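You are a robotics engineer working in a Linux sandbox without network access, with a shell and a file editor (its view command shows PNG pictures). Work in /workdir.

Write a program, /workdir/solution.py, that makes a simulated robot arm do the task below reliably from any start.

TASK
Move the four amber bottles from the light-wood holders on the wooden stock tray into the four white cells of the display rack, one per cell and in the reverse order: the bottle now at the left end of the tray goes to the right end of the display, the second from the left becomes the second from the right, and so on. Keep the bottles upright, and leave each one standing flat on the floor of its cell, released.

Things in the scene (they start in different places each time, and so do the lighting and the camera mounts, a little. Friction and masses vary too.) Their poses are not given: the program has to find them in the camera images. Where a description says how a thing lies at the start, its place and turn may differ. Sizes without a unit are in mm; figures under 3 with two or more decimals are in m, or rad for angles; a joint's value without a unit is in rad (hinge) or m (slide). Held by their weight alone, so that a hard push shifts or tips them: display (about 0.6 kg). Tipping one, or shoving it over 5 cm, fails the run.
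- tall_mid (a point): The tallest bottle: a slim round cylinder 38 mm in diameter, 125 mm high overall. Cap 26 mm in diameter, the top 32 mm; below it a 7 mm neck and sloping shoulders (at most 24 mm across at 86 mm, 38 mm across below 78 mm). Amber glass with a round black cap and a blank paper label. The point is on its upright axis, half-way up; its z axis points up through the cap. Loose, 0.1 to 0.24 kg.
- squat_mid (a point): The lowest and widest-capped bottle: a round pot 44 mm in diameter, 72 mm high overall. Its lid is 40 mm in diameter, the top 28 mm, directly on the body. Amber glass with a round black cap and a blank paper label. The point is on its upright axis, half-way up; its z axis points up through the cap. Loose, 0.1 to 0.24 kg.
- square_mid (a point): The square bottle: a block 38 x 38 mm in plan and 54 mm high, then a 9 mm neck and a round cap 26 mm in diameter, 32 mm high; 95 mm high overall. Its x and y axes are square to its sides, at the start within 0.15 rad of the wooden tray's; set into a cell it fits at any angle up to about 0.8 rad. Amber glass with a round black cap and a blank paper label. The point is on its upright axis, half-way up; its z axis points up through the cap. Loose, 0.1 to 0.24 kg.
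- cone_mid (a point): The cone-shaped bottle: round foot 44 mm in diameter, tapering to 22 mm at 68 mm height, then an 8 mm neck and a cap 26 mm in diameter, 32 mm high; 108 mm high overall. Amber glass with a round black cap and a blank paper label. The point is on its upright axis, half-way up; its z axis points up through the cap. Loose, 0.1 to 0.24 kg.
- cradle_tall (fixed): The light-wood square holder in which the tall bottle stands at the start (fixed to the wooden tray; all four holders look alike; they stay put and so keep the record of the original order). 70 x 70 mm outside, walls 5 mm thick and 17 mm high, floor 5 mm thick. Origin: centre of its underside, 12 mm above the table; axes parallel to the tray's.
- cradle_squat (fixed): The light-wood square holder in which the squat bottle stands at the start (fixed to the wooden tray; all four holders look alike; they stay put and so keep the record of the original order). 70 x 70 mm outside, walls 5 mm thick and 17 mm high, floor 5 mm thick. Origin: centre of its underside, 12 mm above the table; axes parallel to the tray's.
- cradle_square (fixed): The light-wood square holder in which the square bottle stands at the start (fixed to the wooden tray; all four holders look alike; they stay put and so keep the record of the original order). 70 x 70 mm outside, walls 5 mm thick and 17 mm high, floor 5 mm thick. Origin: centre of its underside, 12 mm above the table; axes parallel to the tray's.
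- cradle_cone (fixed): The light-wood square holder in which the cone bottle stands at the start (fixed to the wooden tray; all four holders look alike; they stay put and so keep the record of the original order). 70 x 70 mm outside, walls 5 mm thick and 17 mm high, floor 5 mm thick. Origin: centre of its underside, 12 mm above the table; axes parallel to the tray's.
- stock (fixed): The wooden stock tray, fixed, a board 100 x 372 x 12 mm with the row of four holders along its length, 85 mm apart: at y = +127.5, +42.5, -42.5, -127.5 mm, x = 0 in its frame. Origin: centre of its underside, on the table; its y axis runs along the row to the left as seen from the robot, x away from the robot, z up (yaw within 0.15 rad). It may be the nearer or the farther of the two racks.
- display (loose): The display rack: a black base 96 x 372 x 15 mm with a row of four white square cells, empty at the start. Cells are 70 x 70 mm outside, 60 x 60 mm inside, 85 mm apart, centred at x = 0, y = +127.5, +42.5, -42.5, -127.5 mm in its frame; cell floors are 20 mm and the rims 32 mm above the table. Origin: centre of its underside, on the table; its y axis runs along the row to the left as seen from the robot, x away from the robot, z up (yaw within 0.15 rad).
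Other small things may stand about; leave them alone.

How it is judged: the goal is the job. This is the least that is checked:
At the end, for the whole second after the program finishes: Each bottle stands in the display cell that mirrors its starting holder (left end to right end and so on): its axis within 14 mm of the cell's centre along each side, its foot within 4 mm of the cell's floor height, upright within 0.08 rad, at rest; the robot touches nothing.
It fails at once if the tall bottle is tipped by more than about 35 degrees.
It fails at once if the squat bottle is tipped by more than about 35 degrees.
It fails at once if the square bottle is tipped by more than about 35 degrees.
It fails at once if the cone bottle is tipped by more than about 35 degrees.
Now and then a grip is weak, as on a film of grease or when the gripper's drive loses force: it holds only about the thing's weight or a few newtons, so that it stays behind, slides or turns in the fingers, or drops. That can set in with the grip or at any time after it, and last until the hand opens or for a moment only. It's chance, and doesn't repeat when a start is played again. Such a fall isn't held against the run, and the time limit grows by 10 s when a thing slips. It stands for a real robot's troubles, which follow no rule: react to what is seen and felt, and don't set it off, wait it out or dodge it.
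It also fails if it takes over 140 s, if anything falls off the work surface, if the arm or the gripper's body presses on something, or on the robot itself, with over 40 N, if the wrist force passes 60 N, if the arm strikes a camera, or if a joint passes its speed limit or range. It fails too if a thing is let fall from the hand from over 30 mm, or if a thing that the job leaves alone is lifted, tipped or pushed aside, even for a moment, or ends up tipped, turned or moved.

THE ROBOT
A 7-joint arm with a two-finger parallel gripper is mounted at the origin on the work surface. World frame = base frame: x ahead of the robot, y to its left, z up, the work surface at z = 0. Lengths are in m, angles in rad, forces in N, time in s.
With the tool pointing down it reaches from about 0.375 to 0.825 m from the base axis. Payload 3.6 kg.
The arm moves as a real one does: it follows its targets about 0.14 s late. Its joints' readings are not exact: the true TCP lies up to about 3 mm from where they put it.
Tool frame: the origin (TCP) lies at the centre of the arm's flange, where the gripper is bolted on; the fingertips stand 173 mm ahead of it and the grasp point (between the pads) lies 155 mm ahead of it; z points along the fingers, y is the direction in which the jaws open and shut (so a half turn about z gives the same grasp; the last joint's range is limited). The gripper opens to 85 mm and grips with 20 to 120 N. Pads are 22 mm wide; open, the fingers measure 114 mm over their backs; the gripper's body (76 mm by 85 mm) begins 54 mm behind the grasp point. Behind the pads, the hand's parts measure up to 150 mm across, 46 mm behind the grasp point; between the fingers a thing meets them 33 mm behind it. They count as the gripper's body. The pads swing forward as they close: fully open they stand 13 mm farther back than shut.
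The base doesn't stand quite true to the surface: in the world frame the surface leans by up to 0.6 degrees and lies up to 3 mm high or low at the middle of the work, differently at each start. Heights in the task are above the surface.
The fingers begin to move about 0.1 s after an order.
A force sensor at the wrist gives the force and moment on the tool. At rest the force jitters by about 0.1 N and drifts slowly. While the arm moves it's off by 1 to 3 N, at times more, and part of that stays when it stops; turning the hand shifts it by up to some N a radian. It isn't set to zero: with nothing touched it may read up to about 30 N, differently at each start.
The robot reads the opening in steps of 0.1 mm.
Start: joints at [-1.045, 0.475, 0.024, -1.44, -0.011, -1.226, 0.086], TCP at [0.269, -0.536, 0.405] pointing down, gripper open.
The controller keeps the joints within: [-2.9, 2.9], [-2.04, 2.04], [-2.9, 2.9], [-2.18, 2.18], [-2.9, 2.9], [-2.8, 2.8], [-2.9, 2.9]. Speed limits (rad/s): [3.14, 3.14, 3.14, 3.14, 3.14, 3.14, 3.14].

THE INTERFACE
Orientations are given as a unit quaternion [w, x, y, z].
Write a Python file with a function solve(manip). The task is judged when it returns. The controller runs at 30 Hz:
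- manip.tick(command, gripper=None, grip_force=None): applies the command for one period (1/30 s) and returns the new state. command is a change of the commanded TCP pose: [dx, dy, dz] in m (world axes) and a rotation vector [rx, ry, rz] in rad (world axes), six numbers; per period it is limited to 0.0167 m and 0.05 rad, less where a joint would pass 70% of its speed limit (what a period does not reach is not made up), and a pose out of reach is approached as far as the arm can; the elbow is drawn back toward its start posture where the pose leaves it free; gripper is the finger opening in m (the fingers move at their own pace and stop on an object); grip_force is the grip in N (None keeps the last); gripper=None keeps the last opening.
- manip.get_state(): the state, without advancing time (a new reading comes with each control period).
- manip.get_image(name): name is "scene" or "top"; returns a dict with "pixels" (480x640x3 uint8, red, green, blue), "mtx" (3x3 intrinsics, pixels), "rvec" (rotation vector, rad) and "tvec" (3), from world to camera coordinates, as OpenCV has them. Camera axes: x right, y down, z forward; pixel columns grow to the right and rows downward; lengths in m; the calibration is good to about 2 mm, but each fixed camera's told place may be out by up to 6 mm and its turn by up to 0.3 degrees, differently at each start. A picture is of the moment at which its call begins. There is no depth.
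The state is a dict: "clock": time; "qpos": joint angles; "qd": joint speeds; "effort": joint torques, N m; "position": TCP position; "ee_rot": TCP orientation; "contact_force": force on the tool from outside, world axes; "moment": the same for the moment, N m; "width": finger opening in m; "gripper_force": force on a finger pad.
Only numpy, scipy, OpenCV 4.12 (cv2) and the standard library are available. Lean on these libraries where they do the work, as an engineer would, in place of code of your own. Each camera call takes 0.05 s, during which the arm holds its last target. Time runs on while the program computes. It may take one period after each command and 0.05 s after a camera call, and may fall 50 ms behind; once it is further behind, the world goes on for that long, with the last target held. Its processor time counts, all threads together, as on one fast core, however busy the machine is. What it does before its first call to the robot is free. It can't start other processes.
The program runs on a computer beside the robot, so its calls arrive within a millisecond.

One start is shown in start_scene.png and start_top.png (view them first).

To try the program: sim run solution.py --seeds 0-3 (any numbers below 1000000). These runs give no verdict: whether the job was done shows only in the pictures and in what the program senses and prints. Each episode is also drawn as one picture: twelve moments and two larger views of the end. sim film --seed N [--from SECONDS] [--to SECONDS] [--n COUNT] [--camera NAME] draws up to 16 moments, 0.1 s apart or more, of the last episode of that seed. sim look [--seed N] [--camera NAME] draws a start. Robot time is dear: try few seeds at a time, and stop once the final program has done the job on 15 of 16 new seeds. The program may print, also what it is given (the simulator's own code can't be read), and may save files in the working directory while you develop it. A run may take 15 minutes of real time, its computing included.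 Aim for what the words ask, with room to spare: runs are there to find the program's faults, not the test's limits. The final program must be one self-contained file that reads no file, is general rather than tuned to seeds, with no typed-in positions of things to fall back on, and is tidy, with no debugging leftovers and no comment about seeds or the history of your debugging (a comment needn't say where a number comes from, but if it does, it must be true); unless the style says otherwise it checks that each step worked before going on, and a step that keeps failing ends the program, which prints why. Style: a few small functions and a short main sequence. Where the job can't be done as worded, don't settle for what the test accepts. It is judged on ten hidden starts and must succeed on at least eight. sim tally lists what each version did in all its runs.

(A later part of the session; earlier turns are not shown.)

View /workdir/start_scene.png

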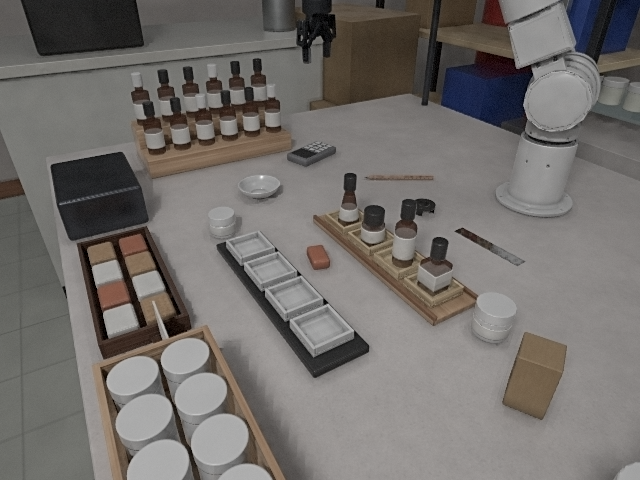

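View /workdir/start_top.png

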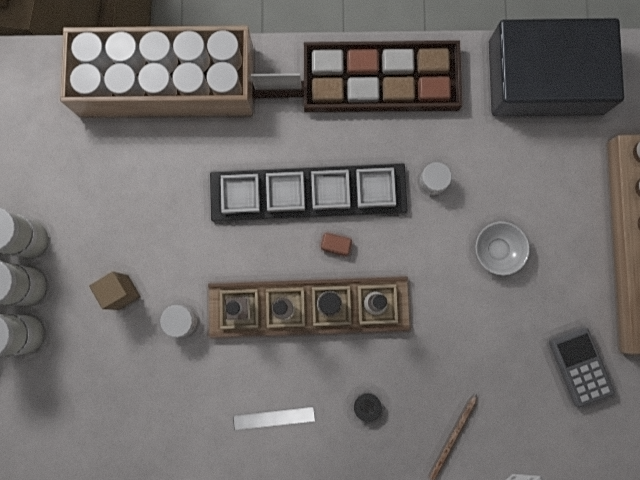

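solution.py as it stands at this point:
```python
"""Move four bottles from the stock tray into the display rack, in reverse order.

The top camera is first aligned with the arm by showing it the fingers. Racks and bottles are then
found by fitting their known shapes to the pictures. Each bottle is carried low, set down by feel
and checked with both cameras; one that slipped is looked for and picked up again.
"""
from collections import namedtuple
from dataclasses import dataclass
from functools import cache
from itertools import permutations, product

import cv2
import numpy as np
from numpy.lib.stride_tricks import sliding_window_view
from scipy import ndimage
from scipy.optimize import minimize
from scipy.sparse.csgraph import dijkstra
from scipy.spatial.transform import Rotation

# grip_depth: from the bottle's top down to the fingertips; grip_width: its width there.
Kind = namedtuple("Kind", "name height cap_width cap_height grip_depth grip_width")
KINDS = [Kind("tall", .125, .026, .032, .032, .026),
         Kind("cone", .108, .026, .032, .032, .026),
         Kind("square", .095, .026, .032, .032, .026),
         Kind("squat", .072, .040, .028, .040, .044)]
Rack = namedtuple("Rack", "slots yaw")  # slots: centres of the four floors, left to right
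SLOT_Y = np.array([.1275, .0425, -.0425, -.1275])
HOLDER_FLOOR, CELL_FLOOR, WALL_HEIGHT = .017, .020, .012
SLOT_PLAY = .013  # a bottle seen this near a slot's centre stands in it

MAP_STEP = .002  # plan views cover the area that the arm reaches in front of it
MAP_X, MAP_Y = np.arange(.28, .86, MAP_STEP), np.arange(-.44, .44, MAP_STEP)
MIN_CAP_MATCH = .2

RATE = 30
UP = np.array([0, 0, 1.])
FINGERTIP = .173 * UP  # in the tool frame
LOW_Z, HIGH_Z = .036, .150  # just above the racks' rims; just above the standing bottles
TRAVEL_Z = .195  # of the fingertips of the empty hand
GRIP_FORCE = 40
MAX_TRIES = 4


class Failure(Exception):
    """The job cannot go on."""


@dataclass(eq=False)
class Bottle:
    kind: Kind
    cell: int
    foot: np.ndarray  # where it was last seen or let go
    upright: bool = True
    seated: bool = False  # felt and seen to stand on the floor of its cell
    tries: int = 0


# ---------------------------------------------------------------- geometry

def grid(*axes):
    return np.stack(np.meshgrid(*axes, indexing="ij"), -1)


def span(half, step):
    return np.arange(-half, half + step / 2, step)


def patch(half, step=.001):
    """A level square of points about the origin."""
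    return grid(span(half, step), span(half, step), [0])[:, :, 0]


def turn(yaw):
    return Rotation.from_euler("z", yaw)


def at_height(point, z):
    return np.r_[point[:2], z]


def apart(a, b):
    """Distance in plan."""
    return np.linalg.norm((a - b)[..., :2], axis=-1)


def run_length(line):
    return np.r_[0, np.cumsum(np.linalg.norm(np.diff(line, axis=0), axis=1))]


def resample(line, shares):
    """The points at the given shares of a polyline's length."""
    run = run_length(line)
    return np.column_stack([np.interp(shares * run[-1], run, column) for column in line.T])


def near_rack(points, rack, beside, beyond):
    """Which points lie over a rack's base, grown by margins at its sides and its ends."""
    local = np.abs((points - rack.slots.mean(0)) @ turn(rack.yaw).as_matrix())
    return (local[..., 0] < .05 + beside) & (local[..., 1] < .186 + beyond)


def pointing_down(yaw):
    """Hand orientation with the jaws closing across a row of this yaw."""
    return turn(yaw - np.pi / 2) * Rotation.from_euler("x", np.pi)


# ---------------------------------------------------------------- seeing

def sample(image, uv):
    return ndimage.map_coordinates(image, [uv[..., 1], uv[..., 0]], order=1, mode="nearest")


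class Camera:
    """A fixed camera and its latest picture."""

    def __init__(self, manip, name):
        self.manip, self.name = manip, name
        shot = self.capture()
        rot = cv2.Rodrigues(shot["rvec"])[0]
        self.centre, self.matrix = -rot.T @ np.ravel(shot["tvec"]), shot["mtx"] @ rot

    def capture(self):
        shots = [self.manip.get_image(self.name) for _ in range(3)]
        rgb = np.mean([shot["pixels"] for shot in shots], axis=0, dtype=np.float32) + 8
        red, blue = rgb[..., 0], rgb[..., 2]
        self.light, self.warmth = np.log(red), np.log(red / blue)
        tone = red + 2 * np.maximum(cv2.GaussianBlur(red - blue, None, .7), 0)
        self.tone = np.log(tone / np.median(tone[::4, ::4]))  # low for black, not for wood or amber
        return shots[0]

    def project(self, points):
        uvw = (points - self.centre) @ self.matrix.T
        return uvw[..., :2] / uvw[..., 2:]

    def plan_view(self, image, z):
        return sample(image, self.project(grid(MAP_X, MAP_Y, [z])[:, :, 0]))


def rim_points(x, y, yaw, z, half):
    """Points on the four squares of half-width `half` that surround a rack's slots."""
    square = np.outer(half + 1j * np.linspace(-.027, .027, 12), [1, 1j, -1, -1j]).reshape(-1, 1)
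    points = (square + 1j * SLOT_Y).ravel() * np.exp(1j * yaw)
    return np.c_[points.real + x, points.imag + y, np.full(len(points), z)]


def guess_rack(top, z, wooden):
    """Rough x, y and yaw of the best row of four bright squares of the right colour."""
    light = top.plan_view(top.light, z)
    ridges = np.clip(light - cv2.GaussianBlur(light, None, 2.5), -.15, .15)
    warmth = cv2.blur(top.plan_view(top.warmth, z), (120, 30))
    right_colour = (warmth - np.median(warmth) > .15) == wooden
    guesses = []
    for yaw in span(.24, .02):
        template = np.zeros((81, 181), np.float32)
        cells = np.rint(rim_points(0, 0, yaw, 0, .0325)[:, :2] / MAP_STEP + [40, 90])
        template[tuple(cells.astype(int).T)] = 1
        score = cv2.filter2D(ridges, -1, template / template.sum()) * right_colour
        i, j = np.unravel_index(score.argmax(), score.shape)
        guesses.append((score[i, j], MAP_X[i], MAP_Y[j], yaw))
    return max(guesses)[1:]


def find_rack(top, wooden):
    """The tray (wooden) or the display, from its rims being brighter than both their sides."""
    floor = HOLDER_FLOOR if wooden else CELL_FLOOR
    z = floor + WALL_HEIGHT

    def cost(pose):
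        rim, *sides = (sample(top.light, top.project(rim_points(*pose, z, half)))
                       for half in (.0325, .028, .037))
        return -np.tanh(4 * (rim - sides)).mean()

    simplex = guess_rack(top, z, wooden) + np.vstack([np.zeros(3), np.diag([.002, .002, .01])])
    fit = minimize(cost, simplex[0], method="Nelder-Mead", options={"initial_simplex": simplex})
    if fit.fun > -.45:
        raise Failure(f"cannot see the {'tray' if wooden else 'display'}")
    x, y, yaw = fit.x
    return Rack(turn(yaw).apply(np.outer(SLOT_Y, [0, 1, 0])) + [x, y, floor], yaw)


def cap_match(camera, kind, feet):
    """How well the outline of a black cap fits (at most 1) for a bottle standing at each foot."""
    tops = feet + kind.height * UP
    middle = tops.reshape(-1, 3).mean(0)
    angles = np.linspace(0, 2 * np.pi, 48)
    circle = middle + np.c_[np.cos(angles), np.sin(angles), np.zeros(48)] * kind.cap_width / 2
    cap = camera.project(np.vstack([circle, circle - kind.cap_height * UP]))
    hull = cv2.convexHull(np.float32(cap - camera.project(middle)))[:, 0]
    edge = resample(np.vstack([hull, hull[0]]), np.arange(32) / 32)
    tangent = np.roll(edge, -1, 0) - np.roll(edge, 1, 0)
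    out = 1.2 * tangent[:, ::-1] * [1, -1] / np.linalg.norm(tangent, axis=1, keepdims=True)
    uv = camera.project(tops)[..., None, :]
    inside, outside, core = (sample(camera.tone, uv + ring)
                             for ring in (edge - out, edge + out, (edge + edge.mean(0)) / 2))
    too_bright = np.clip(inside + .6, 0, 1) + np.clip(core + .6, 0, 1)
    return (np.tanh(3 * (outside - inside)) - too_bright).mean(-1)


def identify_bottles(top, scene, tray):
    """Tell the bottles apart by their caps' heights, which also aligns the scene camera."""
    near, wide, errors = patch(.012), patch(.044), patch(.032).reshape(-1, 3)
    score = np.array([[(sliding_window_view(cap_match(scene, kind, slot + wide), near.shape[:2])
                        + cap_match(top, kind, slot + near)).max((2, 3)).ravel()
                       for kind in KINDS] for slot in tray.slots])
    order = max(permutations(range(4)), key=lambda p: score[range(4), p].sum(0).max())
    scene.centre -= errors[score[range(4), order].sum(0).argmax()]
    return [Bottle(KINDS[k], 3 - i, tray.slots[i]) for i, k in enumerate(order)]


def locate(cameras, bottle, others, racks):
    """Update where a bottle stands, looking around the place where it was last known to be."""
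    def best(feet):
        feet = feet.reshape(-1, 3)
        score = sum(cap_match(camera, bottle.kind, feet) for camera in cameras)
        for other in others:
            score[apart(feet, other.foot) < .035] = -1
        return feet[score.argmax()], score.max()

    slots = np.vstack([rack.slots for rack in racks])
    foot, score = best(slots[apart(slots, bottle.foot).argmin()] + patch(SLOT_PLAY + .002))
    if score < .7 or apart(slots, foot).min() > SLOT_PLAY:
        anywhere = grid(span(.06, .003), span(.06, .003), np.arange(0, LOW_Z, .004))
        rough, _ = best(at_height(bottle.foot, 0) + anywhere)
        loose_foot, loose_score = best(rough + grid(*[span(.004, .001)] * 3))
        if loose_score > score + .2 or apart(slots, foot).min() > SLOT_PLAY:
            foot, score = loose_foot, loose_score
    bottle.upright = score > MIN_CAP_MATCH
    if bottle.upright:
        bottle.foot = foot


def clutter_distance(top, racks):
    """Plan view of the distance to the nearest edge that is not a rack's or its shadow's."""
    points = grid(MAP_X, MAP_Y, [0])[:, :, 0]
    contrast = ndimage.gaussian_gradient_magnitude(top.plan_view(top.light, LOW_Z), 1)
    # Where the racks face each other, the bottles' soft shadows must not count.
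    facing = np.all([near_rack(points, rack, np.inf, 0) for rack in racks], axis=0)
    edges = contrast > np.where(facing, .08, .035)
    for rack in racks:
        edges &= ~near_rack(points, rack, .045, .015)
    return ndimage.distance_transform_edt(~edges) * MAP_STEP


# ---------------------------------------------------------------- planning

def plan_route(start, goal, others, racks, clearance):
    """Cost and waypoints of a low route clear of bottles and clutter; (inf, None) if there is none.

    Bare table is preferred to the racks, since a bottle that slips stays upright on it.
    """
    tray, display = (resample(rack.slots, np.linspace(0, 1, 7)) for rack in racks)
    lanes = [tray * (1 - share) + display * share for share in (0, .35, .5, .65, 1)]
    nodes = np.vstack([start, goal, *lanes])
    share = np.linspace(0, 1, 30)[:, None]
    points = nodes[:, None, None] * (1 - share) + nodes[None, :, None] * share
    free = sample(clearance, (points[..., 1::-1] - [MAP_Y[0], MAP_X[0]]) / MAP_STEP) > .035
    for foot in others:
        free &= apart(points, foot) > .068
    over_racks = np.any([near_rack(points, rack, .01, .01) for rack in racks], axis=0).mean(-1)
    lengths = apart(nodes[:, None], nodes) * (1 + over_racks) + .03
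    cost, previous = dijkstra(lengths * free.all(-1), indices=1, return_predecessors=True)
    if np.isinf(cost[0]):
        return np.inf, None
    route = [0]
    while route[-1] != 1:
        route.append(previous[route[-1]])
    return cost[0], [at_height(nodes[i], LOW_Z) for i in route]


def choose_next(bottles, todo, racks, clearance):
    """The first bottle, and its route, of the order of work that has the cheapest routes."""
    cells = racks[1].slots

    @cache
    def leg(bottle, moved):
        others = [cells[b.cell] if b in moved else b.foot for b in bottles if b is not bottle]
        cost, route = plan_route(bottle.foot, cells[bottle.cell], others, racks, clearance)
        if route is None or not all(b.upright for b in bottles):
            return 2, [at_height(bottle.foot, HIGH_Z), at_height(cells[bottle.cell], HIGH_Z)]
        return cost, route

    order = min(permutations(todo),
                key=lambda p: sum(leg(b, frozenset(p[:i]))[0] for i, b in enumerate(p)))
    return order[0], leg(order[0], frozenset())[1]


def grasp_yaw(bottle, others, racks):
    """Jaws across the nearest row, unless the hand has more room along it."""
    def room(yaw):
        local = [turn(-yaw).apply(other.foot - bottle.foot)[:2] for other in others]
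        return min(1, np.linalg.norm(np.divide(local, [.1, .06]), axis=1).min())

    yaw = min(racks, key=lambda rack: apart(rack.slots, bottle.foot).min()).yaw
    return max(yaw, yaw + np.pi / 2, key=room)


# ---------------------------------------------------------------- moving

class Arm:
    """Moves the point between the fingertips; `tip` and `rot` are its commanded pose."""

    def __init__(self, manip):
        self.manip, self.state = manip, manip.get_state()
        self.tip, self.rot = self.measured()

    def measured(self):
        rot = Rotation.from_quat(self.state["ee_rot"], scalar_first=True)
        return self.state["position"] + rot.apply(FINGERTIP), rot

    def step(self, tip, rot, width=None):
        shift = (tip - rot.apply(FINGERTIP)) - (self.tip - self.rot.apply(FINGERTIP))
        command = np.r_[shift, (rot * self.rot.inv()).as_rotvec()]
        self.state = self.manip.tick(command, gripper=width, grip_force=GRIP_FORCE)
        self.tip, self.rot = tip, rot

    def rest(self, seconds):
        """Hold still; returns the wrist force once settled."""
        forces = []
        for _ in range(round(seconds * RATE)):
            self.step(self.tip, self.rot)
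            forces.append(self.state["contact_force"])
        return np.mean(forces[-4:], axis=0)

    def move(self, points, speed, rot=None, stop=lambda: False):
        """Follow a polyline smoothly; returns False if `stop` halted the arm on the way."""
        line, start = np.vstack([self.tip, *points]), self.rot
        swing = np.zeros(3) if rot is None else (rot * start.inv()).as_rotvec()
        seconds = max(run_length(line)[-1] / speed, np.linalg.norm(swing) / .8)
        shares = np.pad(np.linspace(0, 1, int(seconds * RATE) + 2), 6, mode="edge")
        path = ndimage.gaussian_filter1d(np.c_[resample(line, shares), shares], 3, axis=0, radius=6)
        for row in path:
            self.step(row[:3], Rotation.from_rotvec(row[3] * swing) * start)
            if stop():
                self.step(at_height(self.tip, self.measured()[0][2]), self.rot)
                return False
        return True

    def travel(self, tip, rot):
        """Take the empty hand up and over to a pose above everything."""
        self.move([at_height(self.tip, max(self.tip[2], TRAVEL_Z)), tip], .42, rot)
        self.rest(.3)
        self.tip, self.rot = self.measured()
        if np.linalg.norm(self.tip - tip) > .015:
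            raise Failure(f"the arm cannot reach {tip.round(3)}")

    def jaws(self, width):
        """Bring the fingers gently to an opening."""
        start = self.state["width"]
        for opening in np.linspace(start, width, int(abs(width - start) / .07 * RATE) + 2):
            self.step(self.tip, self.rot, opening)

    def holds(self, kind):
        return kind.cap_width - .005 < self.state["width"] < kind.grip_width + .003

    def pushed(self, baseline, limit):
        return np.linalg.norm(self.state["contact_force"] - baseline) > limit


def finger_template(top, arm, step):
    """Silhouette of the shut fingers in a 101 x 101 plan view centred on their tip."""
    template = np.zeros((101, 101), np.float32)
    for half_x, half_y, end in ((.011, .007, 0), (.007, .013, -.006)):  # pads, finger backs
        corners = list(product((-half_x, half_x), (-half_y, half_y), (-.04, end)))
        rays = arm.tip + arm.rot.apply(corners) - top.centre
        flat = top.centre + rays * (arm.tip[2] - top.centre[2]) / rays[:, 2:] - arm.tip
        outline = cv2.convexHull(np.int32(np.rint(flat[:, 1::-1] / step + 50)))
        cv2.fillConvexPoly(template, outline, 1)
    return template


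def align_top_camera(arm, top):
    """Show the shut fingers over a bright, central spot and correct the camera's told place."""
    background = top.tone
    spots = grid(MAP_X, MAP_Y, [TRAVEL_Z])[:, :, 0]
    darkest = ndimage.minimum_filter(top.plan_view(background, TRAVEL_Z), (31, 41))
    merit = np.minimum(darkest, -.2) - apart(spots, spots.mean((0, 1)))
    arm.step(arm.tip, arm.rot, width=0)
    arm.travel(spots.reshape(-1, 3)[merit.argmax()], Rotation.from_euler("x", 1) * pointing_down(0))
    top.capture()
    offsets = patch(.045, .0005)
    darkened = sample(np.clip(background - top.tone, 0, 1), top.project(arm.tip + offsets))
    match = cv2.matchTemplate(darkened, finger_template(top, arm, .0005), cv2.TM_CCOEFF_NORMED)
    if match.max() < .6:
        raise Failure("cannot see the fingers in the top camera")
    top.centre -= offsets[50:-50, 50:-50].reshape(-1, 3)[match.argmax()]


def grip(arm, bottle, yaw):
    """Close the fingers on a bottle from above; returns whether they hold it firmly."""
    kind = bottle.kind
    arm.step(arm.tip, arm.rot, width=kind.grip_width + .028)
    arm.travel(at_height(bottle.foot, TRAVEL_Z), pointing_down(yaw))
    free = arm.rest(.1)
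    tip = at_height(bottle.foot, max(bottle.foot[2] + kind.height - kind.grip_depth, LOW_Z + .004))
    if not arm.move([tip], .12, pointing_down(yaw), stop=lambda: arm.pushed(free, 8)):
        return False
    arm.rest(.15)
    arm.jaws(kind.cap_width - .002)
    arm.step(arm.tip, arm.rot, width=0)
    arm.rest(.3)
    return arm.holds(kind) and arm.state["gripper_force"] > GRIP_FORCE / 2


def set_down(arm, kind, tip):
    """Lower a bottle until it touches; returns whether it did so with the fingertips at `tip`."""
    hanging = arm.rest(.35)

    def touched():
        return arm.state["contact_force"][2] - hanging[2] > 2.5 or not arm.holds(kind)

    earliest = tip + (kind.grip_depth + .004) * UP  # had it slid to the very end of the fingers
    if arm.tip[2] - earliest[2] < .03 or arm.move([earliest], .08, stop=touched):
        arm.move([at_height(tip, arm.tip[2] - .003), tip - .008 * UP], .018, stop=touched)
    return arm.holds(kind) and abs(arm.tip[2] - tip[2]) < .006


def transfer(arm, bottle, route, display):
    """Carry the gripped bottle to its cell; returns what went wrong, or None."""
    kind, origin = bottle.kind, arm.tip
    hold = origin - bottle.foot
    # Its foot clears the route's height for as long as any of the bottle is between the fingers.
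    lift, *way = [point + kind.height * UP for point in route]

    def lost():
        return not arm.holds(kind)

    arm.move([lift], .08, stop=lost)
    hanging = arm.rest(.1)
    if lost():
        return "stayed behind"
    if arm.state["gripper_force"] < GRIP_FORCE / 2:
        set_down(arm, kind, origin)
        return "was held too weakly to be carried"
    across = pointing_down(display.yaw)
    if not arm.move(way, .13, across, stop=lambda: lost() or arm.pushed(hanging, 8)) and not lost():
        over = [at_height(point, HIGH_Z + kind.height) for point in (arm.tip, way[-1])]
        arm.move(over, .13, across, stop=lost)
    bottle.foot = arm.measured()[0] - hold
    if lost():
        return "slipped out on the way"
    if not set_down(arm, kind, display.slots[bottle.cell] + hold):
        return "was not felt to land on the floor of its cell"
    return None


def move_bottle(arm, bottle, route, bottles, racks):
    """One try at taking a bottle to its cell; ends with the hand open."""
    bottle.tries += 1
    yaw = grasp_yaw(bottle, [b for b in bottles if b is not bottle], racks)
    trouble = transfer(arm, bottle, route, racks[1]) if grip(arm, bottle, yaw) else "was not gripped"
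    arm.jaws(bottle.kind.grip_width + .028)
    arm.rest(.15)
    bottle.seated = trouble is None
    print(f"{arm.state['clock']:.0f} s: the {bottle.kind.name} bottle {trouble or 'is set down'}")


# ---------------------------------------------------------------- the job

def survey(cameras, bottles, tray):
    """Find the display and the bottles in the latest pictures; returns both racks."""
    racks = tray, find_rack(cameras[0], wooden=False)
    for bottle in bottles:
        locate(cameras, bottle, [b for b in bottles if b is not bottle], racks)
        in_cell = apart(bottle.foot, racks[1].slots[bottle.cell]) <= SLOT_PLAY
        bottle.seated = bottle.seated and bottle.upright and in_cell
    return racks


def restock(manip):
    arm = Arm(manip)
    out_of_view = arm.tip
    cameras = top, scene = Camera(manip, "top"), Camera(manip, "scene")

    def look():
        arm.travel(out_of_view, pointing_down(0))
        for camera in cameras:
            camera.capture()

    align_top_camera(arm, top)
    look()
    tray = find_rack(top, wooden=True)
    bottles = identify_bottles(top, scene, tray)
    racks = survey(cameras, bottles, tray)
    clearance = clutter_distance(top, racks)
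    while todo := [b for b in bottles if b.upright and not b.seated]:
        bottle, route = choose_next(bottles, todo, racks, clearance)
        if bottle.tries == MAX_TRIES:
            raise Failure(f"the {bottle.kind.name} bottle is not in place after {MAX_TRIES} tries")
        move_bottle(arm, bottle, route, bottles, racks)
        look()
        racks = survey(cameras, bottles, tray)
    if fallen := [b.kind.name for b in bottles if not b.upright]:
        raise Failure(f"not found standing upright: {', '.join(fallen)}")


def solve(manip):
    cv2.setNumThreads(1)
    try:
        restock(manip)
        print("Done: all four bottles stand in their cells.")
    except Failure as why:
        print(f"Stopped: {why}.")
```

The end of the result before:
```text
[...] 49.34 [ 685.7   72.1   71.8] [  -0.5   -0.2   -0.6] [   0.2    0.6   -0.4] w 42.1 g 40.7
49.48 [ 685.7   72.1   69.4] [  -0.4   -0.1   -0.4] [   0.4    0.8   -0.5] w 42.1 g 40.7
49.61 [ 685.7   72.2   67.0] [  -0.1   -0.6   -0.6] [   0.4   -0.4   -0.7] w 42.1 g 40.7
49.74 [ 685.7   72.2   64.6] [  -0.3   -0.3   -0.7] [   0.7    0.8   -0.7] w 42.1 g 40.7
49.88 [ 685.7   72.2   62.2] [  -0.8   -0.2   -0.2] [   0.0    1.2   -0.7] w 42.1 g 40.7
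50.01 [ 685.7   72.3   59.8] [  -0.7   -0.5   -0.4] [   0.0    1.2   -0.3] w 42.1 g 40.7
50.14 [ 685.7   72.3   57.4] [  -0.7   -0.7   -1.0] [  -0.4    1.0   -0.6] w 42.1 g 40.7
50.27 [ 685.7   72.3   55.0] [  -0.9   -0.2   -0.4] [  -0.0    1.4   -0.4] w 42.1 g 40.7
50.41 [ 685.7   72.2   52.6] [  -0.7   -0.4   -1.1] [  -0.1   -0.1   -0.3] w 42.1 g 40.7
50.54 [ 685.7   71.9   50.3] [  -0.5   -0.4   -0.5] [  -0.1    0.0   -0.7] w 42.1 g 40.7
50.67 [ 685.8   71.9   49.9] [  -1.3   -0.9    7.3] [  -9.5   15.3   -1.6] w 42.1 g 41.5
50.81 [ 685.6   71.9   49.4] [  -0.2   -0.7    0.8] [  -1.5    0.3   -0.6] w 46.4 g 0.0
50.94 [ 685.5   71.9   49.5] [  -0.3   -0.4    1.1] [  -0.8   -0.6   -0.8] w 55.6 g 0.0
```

```bash
cd /workdir; python3 - <<'E'
s=open('solution.py').read()
a=s.index("    earliest = tip +"); b=s.index("def transfer")
s=s[:a]+'''    earliest = tip + (kind.grip_depth + .004) * UP  # had it slid to the very end of the fingers
    if arm.tip[2] - earliest[2] > .03 and not arm.move([earliest], .08, stop=touched):
        return False
    over_floor = at_height(tip, arm.tip[2] - .003)
    landed = not arm.move([over_floor, tip - .010 * UP], .015, stop=touched)
    return landed and arm.holds(kind) and arm.tip[2] - tip[2] < WALL_HEIGHT / 2


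'''+s[b:]
open('solution.py','w').write(s)
E
cat > inj.py <<'E'

_transfer = transfer
_inj = {"n": 0, "at": None}
def transfer(arm, bottle, route, display):
    _inj["n"] += 1
    if _inj["n"] in (1, 3):
        _inj["at"] = arm.state["clock"] + 1.2 + .5 * run_length(np.array(route))[-1] / .13 + .15
        _inj["w"] = bottle.kind.grip_width + .0005
    return _transfer(arm, bottle, route, display)
_tick = _Spy.tick
def _t(s, c, **k):
    t = s.m.get_state()["clock"]
    if _inj["at"] and t > _inj["at"]:
        k["gripper"] = _inj["w"]
        if t > _inj["at"] + .27: k["gripper"] = 0; _inj["at"] = None; print("    injected", round(t, 1))
    return _tick(s, c, **k)
_Spy.tick = _t
E
cat solution.py hook.py inj.py > drop_test.py; sim run drop_test.py --seeds 10-12
```

```text
seed 10: ran (96.66 s, 3.51 s of it while the program computed)
  peaks (forces smoothed over 0.04 s; joint_speed as a share of its limit): {'wrist_N': 6.27, 'joint_speed': 0.37}
  printed:
        injected 14.1
    15 s: the squat bottle slipped out on the way
        cone[1 3] z17 s0.99; squat[-136  -44] z-3 s1.20; tall[-2  0] z17 s1.41; square[-3 -5] z17 s1.29; disp moved 0.1
    31 s: the squat bottle is set down
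        injected 42.6
    44 s: the cone bottle slipped out on the way
        cone[113 -13] z0 s1.14; squat[0 1] z9 s0.89; tall[-2  0] z17 s1.40; square[-3 -5] z17 s1.30; disp moved 0.1
    59 s: the cone bottle is set down
    75 s: the tall bottle is set down
    92 s: the square bottle is set down
    Done: all four bottles stand in their cells.
    ['cone[2 1] z20 s1.14; squat[-4  2] z20 s0.71; tall[2 0] z20 s0.92; square[ 0 -1] z18 s0.69; disp moved 1.1'] touch dz [-4.7, -2.3, -2.7, -2.4] /workdir/logs/345950.pkl
seed 11: ran (83.04 s, 4.22 s of it while the program computed)
  peaks (forces smoothed over 0.04 s; joint_speed as a share of its limit): {'wrist_N': 16.24, 'joint_speed': 0.34}
  printed:
        injected 13.7
    15 s: the cone bottle slipped out on the way
        cone[-72 -19] z67 s-2.02; tall[-3  5] z17 s1.36; square[-3 -1] z17 s1.12; squat[-3 -1] z17 s1.48; disp moved 0.4
        high route
    31 s: the tall bottle was not felt to land on the floor of its cell
        cone[-72 -19] z67 s-1.97; tall[-2 -2] z181 s-2.54; square[-3 -1] z17 s1.10; squat[-3 -1] z17 s1.50; disp moved 0.5
        high route
        injected 41.4
    43 s: the square bottle was held too weakly to be carried
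        cone[-72 -18] z67 s-1.97; tall[-2 -1] z181 s-2.53; square[-1  5] z17 s1.06; squat[-3 -2] z17 s1.53; disp moved 0.6
        high route
    58 s: the square bottle was not felt to land on the floor of its cell
        cone[-72 -19] z67 s-2.00; tall[-2 -2] z181 s-2.53; square[-14  32] z9 s0.44; squat[-3 -1] z17 s1.57; disp moved 0.9
        high route
    68 s: the square bottle was not gripped
        cone[-72 -19] z67 s-1.98; tall[-2 -2] z181 s-2.53; square[ 0 32] z-1 s0.53; squat[-3 -1] z17 s1.57; disp moved 0.9
        high route
    78 s: the square bottle was not gripped
        cone[-72 -19] z67 s-2.00; tall[-2 -2] z181 s-2.55; square[ 0 32] z-1 s0.53; squat[-3 -1] z17 s1.58; disp moved 0.7
        high route
    Stopped: the square bottle is not in place after 4 tries.
    ['cone[-72 -19] z67 s-2.00; tall[-2 -2] z181 s-2.55; square[ 0 32] z-1 s0.53; squat[-3 -1] z17 s1.58; disp moved 0.7'] touch dz [27.5, 165.0, 47.0] /workdir/logs/83789.pkl
seed 12: ran (65.03 s, 3.28 s of it while the program computed)
  peaks (forces smoothed over 0.04 s; joint_speed as a share of its limit): {'wrist_N': 12.12, 'joint_speed': 0.36}
  printed:
        injected 14.0
    15 s: the tall bottle slipped out on the way
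        tall[68 10] z67 s-2.08; squat[-2  4] z17 s0.94; square[ 1 -4] z17 s0.81; cone[-1 -4] z17 s0.73; disp moved 0.0
        high route
    34 s: the squat bottle is set down
        tall[ 20 -44] z1 s0.52; squat[0 0] z20 s1.21; square[ 1 -4] z17 s0.77; cone[-1 -4] z17 s0.76; disp moved 0.1
        high route
    43 s: the tall bottle was not gripped
        tall[ 20 -44] z1 s0.52; squat[0 0] z20 s1.22; square[ 1 -4] z17 s0.77; cone[-1 -4] z17 s0.74; disp moved 0.0
        high route
    52 s: the tall bottle was not gripped
        tall[ 20 -44] z1 s0.49; squat[0 0] z20 s1.22; square[ 1 -4] z17 s0.76; cone[-1 -4] z17 s0.75; disp moved 0.1
        high route
    60 s: the tall bottle was not gripped
        tall[ 21 -44] z1 s0.52; squat[0 0] z20 s1.22; square[ 1 -4] z17 s0.76; cone[-1 -4] z17 s0.75; disp moved 0.0
        high route
    Stopped: the tall bottle is not in place after 4 tries.
    ['tall[ 21 -44] z1 s0.52; squat[0 0] z20 s1.22; square[ 1 -4] z17 s0.76; cone[-1 -4] z17 s0.75; disp moved 0.0'] touch dz [1.3] /workdir/logs/169984.pkl
seed 10 drawn, picture: /workdir/pics/film_41_10.png
seed 11 drawn, picture: /workdir/pics/film_41_11.png
seed 12 drawn, picture: /workdir/pics/film_41_12.png
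3 run
```

```bash
cd /workdir; sim film --seed 11 --from 13.3 --to 14.5 --n 12; sim film --seed 12 --from 13.6 --to 14.8 --n 12; python3 - <<'E'
import pickle,cv2,numpy as np
rows=[]
for f,ks in (('83789',(0,1)),('169984',(0,1)),('345950',(1,3))):
    log,ims=pickle.load(open(f'logs/{f}.pkl','rb'))
    T=[x[2]['pixels'] for x in ims if x[0]=='top'][9::3]; S=[x[2]['pixels'] for x in ims if x[0]=='scene'][6::3]
    rows.append(np.hstack([im for k in ks for im in (T[k][110:390,160:460],S[k][130:410,180:480])])[...,::-1])
cv2.imwrite('a.png',cv2.resize(np.vstack(rows),None,fx=1.6,fy=1.6,interpolation=cv2.INTER_CUBIC))
E
```

View /workdir/a.png

```text
picture: /workdir/pics/part_0_11.png
picture: /workdir/pics/part_1_12.png
```

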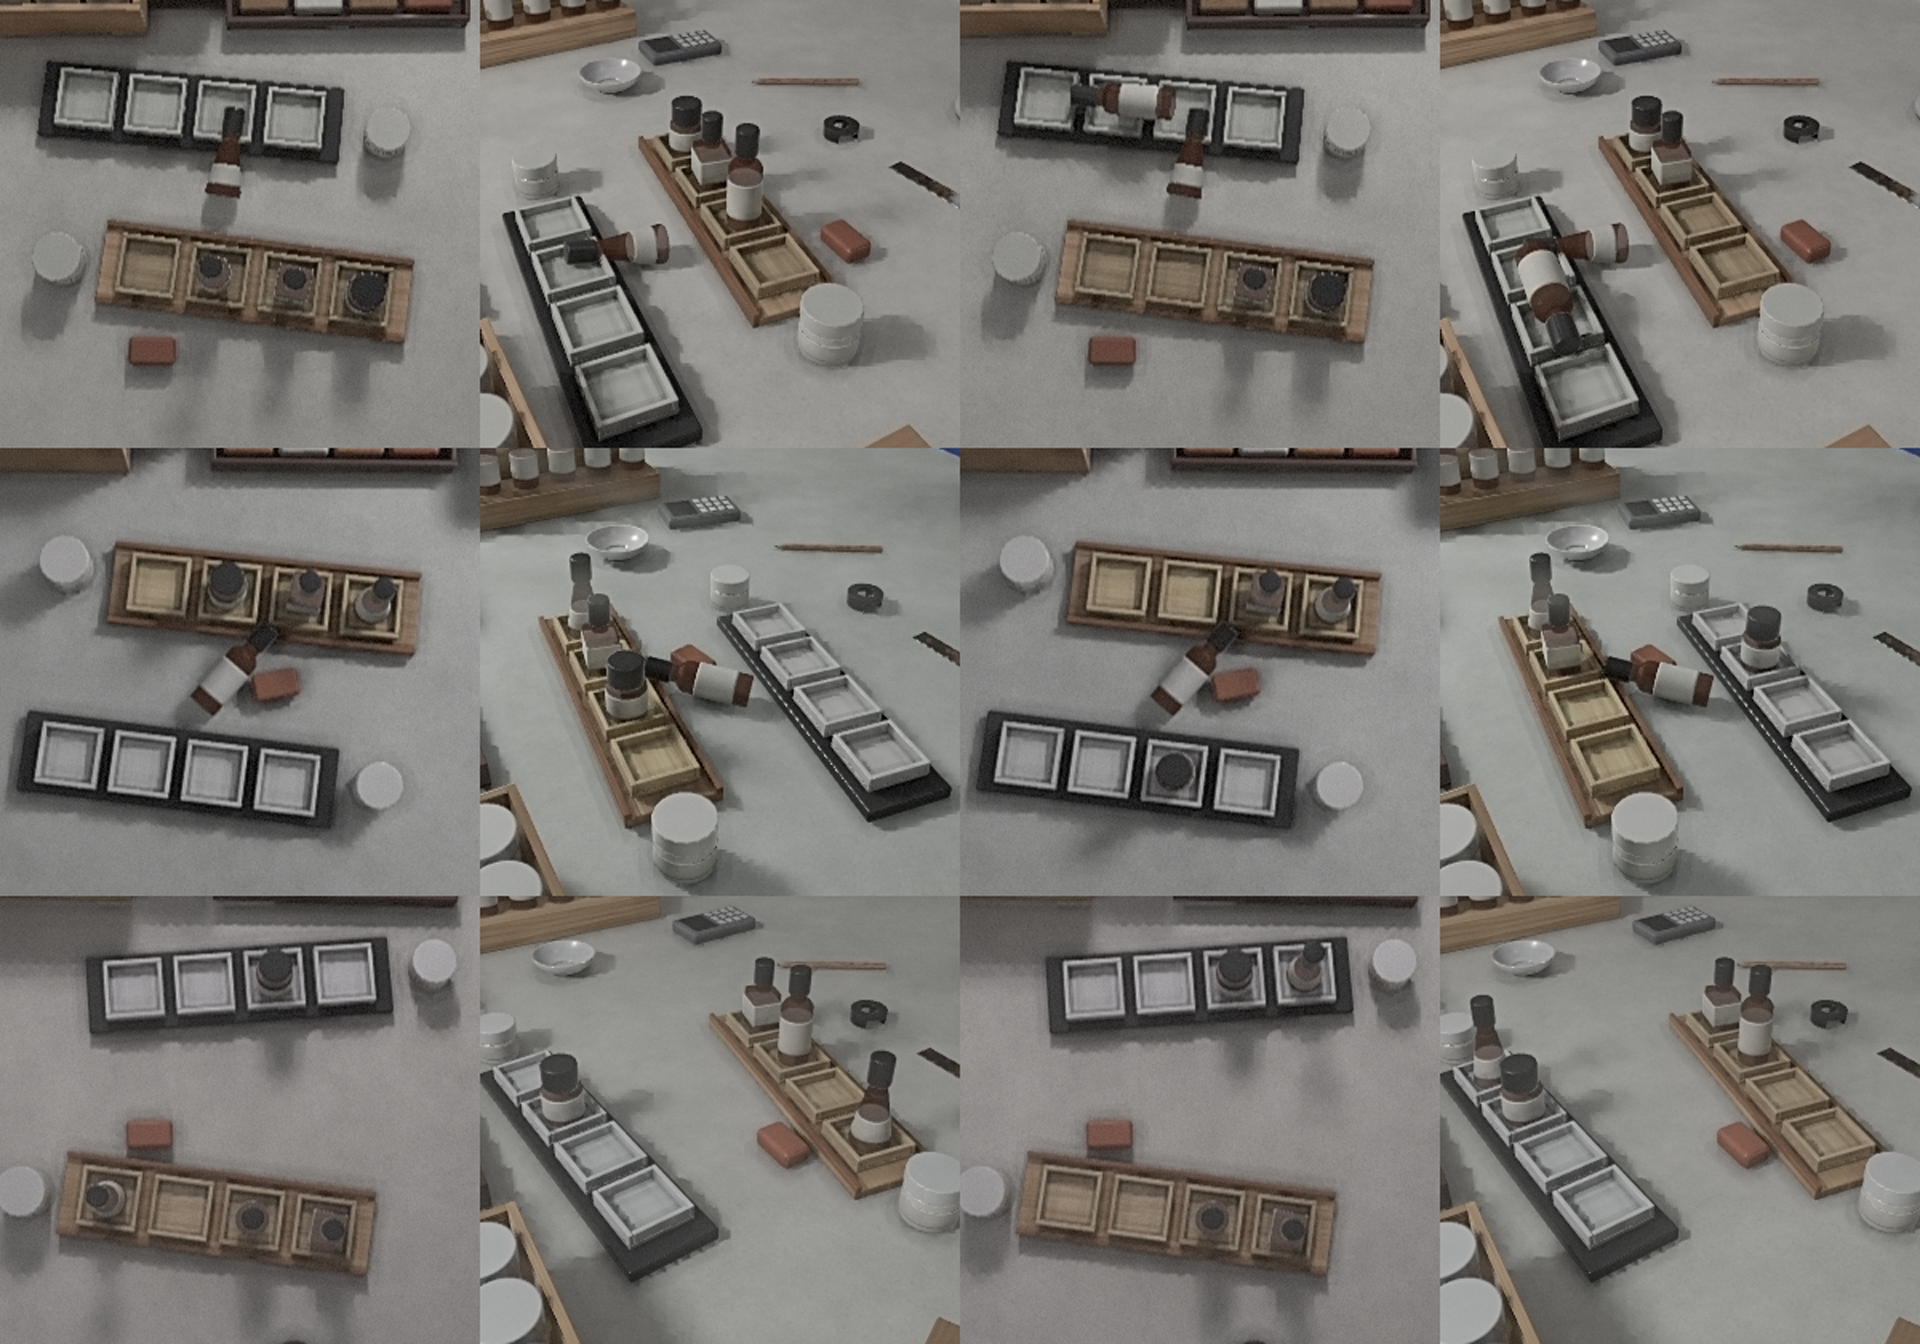

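View /workdir/pics/part_0_11.png

View /workdir/pics/part_1_12.png

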